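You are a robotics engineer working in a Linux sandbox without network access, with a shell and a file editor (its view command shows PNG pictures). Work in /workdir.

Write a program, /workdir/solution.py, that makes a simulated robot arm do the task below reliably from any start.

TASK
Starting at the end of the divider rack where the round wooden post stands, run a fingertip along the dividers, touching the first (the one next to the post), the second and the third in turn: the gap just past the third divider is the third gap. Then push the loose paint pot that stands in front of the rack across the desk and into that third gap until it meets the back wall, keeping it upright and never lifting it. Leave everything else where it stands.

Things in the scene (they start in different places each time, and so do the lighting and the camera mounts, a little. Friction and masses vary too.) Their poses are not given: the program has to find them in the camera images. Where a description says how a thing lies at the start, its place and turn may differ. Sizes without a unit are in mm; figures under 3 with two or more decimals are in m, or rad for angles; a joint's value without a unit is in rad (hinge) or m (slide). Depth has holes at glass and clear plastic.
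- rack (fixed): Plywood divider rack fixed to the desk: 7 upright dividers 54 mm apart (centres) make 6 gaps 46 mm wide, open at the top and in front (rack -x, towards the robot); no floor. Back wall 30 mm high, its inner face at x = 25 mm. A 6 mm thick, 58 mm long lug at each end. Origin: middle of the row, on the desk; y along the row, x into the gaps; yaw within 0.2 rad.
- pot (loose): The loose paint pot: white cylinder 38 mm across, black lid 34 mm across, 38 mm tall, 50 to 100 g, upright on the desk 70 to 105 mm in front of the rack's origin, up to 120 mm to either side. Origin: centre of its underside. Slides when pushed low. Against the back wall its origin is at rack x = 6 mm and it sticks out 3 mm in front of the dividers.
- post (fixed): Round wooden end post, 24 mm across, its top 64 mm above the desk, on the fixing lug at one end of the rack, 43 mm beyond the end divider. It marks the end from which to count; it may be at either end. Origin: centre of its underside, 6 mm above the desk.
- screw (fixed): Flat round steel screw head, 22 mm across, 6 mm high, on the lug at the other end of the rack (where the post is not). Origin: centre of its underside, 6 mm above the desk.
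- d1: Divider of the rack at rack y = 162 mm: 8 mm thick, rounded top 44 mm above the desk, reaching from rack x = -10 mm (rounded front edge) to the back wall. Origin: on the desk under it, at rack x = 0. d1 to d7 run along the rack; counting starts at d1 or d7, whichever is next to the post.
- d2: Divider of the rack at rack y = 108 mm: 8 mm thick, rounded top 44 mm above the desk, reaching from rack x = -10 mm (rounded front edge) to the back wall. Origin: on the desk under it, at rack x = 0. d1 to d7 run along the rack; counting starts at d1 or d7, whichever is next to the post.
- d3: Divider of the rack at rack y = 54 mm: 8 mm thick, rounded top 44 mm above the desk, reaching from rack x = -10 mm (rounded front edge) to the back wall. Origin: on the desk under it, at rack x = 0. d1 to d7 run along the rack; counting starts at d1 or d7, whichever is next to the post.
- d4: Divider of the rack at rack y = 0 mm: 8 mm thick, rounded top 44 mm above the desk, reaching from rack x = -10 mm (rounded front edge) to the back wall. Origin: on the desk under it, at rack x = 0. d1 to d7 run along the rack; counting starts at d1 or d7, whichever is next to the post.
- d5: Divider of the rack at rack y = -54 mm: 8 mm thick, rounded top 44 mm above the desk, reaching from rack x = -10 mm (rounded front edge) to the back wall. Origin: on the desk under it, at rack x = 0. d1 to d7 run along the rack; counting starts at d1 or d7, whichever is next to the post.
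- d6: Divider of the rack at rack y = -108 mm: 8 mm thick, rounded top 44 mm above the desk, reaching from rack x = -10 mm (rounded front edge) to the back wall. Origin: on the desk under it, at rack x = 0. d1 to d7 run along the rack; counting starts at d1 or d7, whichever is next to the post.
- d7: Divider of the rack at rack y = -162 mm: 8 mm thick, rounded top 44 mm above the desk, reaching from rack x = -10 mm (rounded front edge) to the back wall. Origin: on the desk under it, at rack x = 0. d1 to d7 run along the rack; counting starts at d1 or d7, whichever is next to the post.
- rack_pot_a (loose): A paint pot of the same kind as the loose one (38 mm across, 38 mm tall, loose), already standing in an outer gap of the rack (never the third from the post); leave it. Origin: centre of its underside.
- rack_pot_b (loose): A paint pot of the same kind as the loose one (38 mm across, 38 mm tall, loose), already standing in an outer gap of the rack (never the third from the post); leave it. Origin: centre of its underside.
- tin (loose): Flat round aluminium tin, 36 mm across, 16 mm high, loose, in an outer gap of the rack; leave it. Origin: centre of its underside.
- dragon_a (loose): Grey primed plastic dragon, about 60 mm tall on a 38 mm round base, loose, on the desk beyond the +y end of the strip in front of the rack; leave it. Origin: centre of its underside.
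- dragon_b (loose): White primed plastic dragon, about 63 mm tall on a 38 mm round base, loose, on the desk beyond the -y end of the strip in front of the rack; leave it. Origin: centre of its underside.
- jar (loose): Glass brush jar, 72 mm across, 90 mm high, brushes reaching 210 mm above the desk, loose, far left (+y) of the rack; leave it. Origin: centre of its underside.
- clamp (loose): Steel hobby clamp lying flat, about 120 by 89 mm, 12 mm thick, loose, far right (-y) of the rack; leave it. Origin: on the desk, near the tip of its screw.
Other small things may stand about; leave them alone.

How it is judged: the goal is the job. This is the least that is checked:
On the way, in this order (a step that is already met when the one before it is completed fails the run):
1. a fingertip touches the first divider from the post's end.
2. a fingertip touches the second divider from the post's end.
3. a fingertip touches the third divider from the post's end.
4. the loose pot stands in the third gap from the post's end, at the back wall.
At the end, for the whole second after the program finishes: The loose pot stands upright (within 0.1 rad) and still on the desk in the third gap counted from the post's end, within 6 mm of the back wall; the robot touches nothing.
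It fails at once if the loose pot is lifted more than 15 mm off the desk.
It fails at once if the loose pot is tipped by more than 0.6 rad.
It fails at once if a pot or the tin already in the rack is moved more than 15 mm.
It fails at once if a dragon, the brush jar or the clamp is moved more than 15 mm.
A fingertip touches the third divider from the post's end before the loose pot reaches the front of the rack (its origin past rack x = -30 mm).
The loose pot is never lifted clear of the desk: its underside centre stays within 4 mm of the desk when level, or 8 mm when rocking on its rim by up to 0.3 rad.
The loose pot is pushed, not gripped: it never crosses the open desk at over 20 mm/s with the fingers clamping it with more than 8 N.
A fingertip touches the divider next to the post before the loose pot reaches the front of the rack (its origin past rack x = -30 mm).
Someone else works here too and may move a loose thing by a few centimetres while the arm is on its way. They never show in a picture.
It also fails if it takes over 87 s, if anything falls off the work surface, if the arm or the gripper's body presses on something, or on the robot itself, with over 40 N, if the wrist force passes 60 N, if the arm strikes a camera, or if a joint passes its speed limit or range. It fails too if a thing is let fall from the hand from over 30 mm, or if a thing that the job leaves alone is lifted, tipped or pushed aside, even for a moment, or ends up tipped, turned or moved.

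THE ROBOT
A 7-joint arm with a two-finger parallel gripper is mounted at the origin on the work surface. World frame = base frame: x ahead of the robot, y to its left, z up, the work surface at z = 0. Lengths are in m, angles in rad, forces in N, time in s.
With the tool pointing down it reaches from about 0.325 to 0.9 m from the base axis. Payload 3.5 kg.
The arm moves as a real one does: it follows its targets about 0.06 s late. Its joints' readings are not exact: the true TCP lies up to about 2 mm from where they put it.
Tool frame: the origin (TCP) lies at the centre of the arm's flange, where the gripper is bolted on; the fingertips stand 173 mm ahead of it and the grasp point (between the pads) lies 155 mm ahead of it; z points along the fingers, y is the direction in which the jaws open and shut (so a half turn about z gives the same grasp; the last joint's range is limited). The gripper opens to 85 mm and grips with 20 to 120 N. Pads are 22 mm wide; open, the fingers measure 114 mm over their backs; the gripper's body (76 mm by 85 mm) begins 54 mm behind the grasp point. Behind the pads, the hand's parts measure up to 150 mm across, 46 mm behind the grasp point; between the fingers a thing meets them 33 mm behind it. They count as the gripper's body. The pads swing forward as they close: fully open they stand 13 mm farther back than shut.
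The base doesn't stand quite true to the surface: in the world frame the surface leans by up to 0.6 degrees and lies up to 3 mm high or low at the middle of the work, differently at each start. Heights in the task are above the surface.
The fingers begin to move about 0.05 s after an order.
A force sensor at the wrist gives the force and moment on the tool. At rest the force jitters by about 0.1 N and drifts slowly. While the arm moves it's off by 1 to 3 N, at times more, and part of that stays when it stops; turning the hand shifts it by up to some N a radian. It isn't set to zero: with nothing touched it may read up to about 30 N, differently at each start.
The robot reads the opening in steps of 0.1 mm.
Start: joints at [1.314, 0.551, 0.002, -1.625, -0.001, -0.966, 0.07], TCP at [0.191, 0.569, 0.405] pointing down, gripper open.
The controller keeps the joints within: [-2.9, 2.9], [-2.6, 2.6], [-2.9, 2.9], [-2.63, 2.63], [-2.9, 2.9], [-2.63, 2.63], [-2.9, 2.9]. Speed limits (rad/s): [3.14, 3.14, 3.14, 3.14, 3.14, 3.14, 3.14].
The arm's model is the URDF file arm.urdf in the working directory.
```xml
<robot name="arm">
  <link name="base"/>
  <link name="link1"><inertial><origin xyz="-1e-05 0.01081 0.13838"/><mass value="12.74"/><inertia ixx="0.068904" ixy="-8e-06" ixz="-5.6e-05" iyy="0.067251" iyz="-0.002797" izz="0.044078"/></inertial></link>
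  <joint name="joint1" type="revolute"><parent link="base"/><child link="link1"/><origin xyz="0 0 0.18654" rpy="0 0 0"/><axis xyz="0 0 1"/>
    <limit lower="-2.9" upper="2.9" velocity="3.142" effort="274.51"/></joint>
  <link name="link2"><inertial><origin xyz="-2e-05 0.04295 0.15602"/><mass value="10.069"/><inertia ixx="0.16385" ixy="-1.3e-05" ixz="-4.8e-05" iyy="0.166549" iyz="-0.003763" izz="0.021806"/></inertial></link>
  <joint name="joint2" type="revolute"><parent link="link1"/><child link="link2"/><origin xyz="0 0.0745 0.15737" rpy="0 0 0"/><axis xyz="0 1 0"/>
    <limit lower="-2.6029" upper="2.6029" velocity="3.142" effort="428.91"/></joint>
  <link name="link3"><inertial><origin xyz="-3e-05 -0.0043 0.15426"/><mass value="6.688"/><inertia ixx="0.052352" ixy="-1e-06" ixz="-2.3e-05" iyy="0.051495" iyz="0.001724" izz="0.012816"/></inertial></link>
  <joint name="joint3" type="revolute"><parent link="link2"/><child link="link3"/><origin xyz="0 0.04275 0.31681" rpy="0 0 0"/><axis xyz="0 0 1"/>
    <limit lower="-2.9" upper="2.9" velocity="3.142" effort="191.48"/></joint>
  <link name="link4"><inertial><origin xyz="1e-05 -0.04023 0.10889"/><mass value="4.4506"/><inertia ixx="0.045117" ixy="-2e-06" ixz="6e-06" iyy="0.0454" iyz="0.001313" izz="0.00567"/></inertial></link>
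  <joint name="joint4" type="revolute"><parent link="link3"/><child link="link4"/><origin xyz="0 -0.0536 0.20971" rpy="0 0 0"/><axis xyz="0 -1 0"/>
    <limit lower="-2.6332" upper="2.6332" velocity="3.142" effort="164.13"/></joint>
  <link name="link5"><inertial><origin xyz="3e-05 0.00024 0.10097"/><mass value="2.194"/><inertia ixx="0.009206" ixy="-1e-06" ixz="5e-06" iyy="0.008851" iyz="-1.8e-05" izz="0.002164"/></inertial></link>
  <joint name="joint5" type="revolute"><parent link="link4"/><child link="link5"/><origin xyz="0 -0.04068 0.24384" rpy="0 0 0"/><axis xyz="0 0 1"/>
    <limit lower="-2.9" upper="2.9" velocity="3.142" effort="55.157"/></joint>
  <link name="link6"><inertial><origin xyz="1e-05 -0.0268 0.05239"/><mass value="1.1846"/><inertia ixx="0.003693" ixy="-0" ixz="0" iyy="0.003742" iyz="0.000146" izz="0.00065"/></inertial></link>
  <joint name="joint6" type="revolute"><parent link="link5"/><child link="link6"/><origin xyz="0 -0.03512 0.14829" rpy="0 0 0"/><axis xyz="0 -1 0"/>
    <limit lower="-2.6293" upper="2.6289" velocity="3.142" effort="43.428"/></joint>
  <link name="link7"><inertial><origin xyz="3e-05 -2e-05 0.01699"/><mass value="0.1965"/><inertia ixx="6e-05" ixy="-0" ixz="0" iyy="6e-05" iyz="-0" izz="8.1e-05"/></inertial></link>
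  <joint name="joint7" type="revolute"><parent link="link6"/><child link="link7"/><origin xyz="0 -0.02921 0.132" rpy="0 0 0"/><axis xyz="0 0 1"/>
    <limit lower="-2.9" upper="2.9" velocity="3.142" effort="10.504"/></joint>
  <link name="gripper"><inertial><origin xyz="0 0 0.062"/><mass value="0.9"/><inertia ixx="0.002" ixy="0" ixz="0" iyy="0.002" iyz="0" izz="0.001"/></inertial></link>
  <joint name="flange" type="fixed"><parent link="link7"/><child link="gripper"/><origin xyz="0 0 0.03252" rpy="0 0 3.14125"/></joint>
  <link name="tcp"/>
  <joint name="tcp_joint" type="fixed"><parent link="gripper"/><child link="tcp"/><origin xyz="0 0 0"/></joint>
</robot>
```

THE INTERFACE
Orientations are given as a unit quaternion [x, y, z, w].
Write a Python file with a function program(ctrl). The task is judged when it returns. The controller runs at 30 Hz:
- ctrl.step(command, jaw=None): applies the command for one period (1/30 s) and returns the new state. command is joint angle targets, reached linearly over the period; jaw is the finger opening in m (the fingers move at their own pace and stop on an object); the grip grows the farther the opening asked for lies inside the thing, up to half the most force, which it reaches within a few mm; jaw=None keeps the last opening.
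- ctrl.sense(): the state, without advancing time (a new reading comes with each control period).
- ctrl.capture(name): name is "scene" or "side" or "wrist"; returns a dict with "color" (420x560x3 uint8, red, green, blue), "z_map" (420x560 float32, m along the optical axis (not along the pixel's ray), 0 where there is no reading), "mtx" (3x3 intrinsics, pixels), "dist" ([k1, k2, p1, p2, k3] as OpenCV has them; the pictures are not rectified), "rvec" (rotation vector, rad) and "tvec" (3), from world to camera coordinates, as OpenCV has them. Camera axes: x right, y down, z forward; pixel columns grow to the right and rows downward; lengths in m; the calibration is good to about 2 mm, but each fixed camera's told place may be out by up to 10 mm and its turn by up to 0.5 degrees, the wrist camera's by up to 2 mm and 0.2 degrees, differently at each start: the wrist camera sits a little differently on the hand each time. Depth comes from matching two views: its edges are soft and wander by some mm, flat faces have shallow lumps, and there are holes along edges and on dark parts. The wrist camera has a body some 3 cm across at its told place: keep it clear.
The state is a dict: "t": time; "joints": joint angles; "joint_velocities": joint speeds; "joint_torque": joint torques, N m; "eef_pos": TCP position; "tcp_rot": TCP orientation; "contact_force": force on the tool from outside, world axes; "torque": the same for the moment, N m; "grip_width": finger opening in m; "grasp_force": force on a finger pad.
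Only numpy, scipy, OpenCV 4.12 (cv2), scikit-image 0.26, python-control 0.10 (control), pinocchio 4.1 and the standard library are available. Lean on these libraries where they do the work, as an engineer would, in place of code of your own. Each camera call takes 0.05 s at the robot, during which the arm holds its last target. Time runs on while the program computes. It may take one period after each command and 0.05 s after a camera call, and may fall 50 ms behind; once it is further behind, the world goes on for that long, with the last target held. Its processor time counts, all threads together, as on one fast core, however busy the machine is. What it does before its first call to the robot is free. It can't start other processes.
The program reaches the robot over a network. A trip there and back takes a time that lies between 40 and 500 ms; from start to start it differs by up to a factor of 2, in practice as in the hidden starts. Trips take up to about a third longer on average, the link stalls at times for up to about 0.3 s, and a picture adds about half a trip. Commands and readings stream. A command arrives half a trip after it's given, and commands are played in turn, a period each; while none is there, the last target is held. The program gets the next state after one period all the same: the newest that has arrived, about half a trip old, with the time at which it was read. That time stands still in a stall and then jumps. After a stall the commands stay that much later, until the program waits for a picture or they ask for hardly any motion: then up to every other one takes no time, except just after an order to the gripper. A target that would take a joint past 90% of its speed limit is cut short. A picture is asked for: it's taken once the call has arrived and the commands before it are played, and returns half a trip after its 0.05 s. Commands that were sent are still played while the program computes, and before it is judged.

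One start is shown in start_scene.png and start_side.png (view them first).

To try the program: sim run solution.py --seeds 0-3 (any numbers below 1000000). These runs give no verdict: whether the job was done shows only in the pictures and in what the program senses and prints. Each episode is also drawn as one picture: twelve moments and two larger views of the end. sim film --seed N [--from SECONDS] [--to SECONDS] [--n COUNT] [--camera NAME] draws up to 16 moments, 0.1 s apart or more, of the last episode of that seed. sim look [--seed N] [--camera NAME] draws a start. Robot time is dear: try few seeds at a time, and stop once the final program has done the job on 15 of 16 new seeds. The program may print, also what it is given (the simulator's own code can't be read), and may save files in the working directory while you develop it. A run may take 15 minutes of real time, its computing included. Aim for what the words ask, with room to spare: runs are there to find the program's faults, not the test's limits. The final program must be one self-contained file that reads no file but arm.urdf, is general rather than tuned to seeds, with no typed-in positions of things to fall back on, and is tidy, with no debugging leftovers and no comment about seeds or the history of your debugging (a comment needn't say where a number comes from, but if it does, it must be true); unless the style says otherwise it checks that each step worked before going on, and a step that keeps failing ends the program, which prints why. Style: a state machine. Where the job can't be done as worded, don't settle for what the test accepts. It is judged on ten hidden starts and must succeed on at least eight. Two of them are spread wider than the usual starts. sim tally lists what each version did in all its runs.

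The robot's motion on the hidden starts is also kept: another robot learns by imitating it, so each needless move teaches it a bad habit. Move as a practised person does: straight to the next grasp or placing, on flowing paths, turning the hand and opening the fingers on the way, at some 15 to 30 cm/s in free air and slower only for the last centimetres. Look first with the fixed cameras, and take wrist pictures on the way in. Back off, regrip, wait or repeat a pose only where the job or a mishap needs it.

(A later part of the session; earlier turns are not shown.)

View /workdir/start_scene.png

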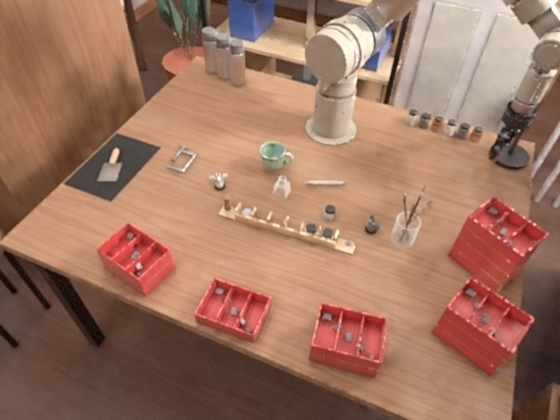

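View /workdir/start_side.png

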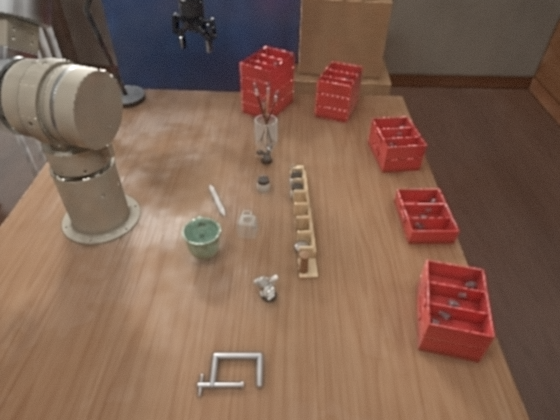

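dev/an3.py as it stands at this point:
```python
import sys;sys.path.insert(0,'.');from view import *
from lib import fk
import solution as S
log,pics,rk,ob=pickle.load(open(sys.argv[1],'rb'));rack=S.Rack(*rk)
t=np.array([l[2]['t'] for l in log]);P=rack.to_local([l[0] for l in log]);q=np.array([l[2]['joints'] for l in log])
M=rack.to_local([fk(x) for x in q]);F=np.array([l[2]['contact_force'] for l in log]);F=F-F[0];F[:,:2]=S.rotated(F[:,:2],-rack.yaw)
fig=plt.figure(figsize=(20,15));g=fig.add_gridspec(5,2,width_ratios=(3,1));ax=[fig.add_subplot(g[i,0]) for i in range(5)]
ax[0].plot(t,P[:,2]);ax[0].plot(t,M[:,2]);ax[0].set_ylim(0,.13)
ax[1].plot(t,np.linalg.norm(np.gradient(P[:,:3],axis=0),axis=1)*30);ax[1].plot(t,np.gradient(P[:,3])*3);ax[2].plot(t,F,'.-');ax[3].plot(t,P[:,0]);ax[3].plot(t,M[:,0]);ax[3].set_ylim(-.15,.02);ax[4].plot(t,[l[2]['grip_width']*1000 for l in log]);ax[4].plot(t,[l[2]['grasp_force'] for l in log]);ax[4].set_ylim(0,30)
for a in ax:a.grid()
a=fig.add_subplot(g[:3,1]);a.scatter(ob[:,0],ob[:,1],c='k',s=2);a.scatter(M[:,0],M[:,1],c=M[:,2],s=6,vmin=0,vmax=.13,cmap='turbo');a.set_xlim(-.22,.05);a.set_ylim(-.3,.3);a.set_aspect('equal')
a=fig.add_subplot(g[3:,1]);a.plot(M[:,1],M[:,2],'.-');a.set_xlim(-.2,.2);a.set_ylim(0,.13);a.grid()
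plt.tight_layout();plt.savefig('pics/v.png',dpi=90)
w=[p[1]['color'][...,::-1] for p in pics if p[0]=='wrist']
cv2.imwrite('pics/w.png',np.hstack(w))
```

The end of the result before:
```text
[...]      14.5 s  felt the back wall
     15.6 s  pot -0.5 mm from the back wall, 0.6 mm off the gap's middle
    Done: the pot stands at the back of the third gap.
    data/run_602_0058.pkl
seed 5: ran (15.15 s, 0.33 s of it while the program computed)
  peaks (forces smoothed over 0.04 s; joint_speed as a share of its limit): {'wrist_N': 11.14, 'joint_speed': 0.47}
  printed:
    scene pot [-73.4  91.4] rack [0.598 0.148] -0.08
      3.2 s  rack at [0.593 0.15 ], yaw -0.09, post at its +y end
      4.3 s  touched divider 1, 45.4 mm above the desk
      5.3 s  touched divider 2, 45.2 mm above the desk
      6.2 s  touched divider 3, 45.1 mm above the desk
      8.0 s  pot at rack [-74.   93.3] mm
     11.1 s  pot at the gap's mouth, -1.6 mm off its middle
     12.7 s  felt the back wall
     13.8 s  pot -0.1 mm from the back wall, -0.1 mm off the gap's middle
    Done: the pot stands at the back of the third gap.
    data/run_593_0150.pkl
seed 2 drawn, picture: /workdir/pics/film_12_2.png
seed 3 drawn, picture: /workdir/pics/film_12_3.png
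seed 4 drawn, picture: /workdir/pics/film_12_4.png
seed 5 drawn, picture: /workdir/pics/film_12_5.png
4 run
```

```bash
cd /workdir; python dev/an3.py data/run_602_0058.pkl
```

View /workdir/pics/v.png

View /workdir/pics/w.png

```bash
cd /workdir; sim film --seed 4 --from 8.5 --to 15.5 --n 16 --camera wrist; sim film --seed 5 --from 1 --to 9 --n 16 --camera scene
```

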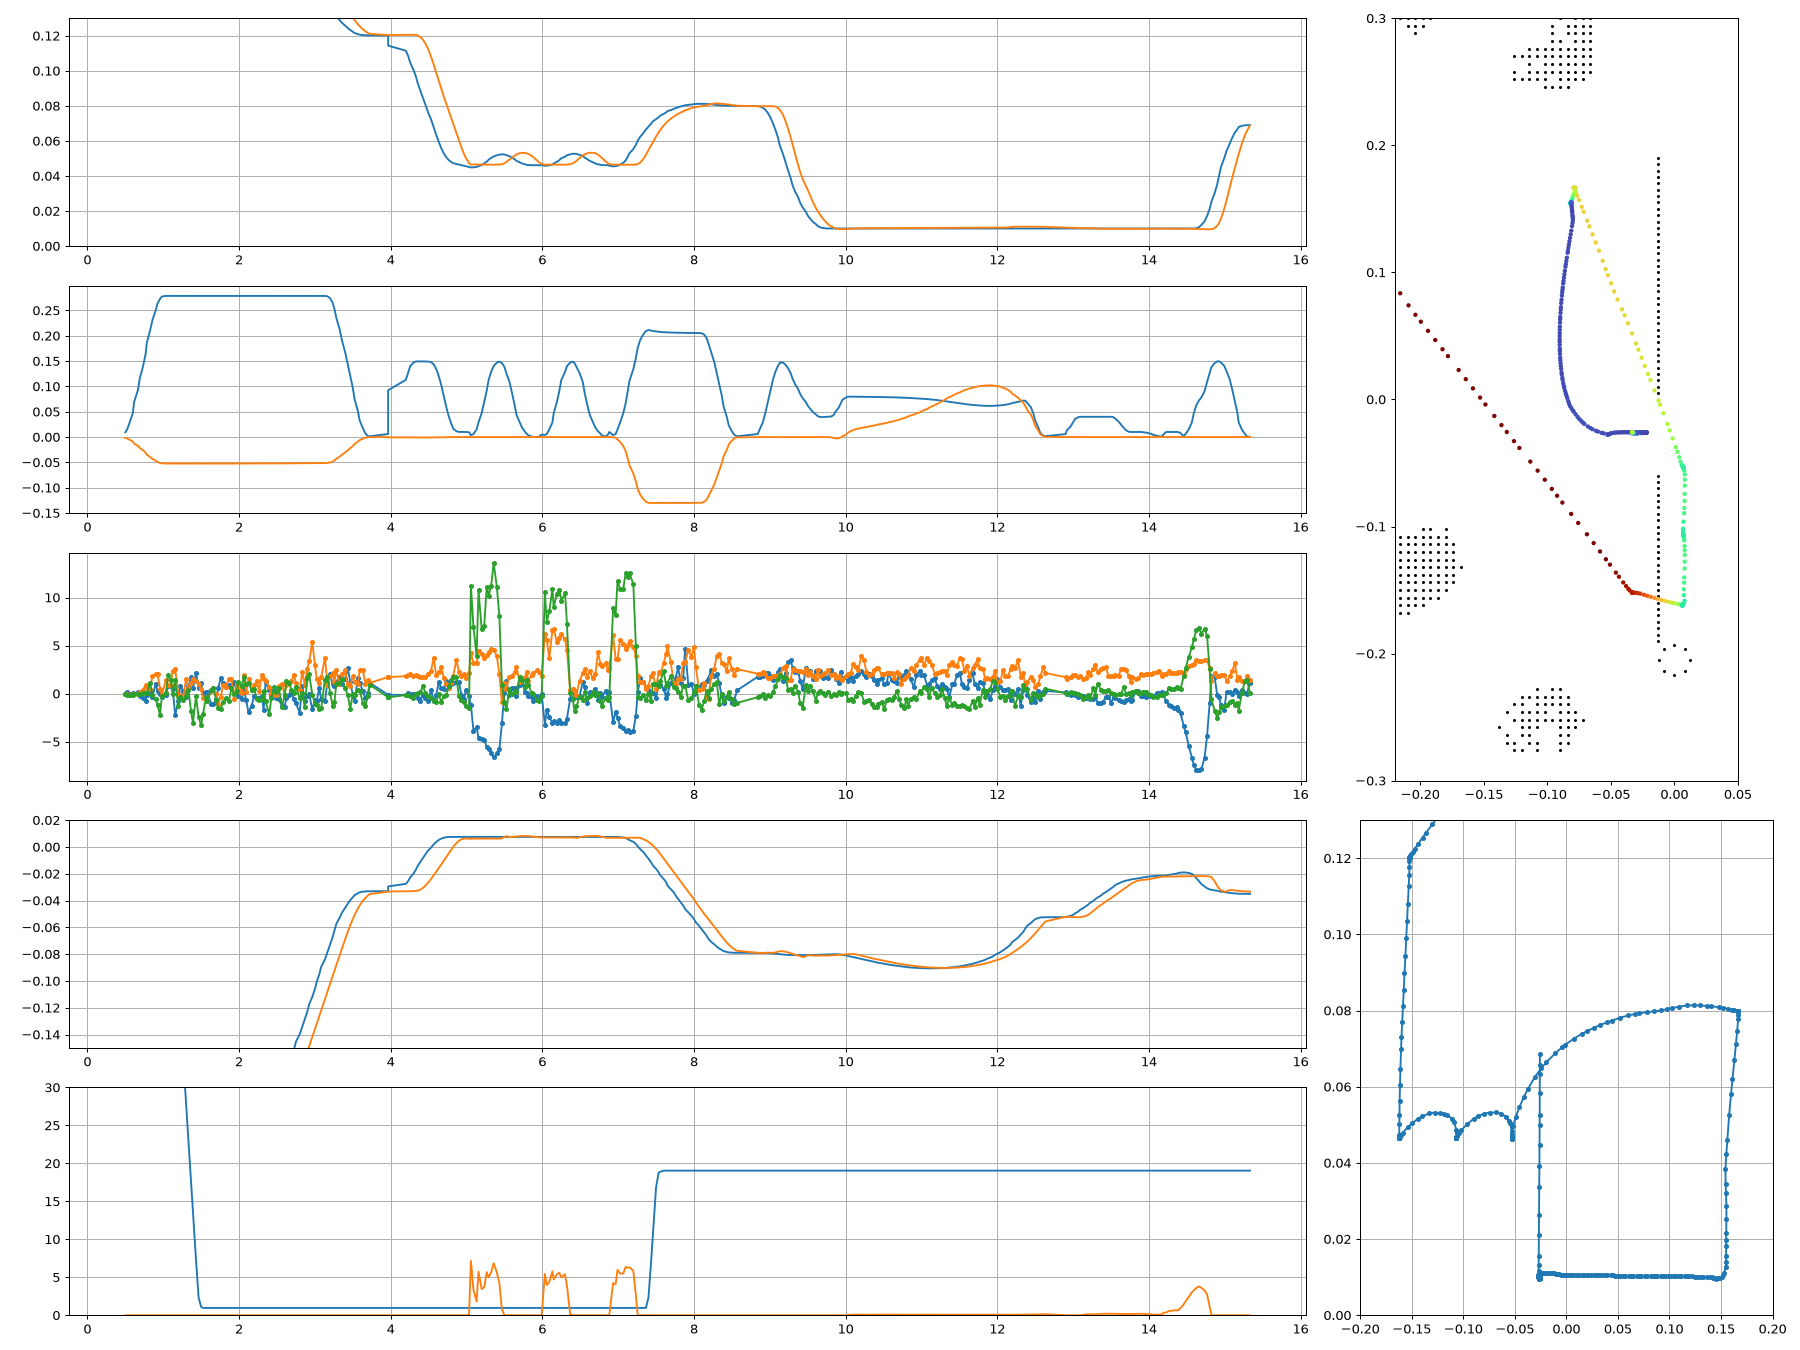

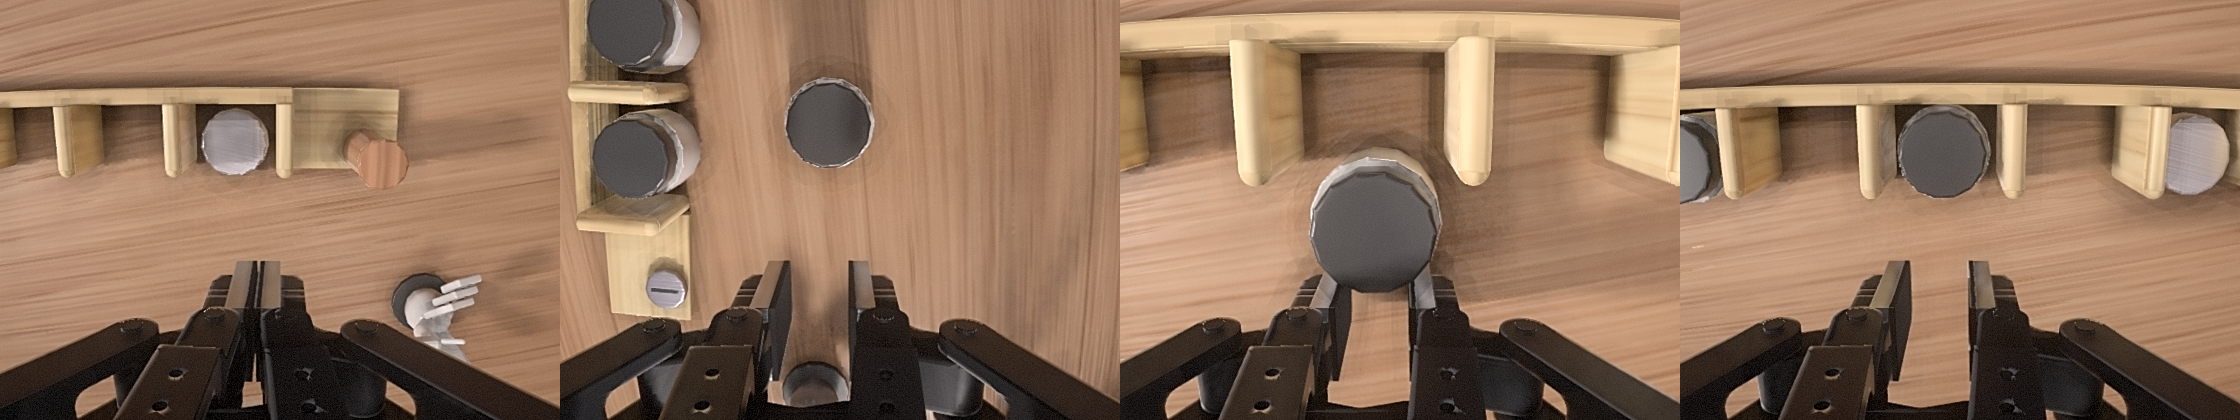

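```text
picture: /workdir/pics/part_0_4.png
picture: /workdir/pics/part_1_5.png
```

View /workdir/pics/part_0_4.png

View /workdir/pics/part_1_5.png

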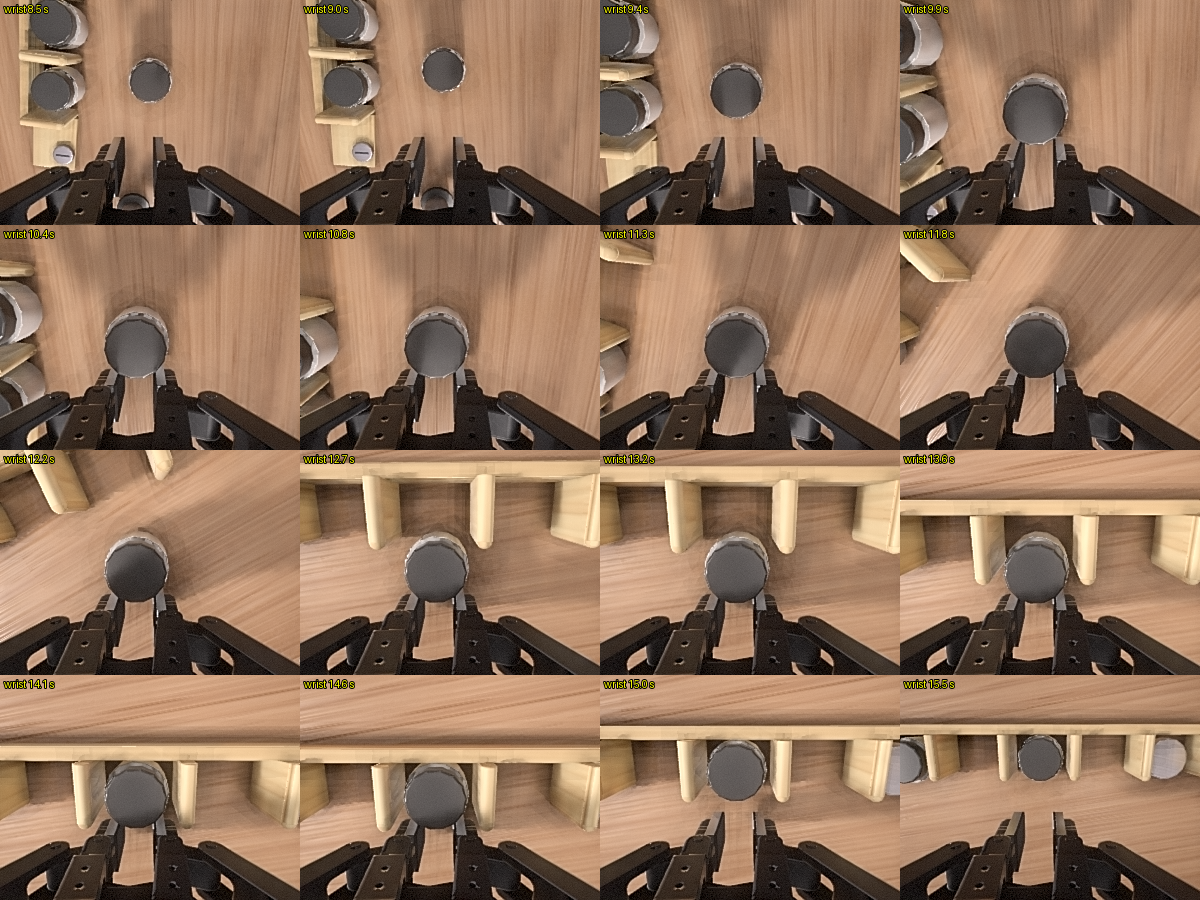

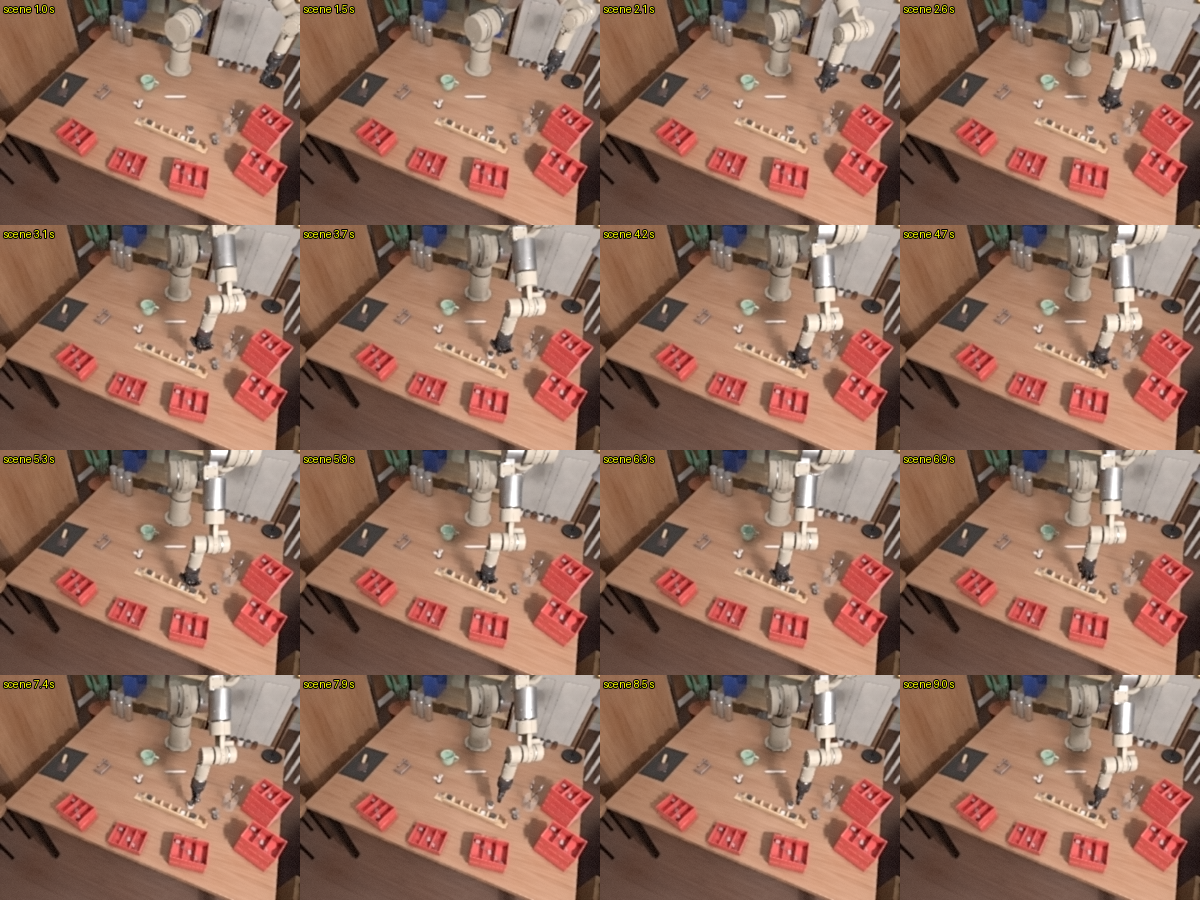

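```bash
cd /workdir; cat > dev/marg.py <<'E'
import sys,time,glob,pickle;sys.path.insert(0,'.')
import numpy as np, solution as S, cv2
import matplotlib; matplotlib.use('Agg'); import matplotlib.pyplot as plt
np.set_printoptions(precision=3,suppress=True,linewidth=200)
fd=S.HeightMap.find_disc;Q=[]
def f(s,*a):
    r=fd(s,*a);Q.append(r[1]);return r
S.HeightMap.find_disc=f
G=[];Hh=[]
for n in sorted(glob.glob('data/run_*')):
    log,pics,rk,ob=pickle.load(open(n,'rb'));rack=S.Rack(*rk);Q.clear()
    v=S.View(pics[0][1]);r=S.spot_rack(v);S.find_pot(v,r,False)
    S.fit_rack(S.View(pics[1][1],2),r);lid=[]
    for p in pics[2:]:
        v=S.View(p[1],2);c=S.find_pot(v,rack)
        m=v.covered_by(rack.to_world(np.c_[c+.014*S.unit(np.arange(12)*.52),np.full(12,.038)]));g=p[1]['color'].mean(2)
        lid.append((g[m].mean(),(p[1]['z_map'][m]==0).mean()));G.append(g.ravel());Hh.append(p[1]['z_map'].ravel()==0)
    gf=np.array([l[2]['grasp_force'] for l in log[pics[2][3]:pics[3][3]]])
    print(n,np.array(Q),np.array(lid).ravel(),'push pad',np.percentile(gf[-25:],[0,50,100]),gf.max())
G=np.concatenate(G);Hh=np.concatenate(Hh)
for a in range(0,80,8):k=(G>=a)&(G<a+8);print(a,k.sum(),Hh[k].mean().round(3))
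log,pics,rk,ob=pickle.load(open('data/run_602_0058.pkl','rb'));rack=S.Rack(*rk)
if hasattr(S,'rack_columns'):ob=np.vstack([ob,S.rack_columns(rack)])
plt.figure(figsize=(22,10));plt.scatter(ob[:,1],ob[:,0],c='k',s=4)
for u in (-.14,-.11,-.08,-.06,-.05,-.045,-.04,-.035):
    for y in np.r_[np.arange(-.16,.17,.02),-.035,-.015]:
        try:
            p=S.plan_push(np.array([u,y]),rack.gap_y,ob);r=p[1:,:2]+S.NEST_DEPTH*S.unit(p[1:,3]);plt.plot(r[:,1],r[:,0],lw=.6);plt.plot(y,u,'go')
        except S.Setback:plt.plot(y,u,'rx')
plt.xlim(-.25,.25);plt.ylim(-.2,.02);plt.gca().set_aspect('equal');plt.tight_layout();plt.savefig('pics/v.png',dpi=85)
E
OMP_NUM_THREADS=1 python dev/marg.py
```

View /workdir/pics/v.png

```text
data/run_532_0136.pkl [0.705 0.876 0.872 0.906 0.862] [ 89.477   0.005  91.432   0.004 103.152   0.005] push pad [0.    0.193 0.229] 0.2287957677617669
data/run_558_-041.pkl [0.393 0.915 0.901 0.909 0.941] [73.776  0.003 89.337  0.004 77.092  0.005] push pad [0.143 0.151 0.166] 0.20976243540644646
data/run_569_-101.pkl [0.377 0.87  0.896 0.896 0.877] [77.63   0.004 69.671  0.005 78.524  0.003] push pad [0.    0.13  0.392] 0.39219782687723637
data/run_593_0150.pkl [0.705 0.932 0.904 0.906 0.842] [87.79   0.005 80.864  0.004 76.259  0.003] push pad [0.076 0.078 0.105] 0.10498274699784815
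data/run_602_0058.pkl [0.574 0.949 0.906 0.867 0.921] [78.995  0.005 86.858  0.003 84.809  0.003] push pad [0.072 0.078 0.138] 0.1383782015182078
0 33316 0.122
8 45243 0.126
16 84742 0.121
24 102470 0.097
32 93630 0.017
40 88767 0.007
48 76797 0.008
56 90740 0.008
64 105638 0.009
72 133085 0.009
```

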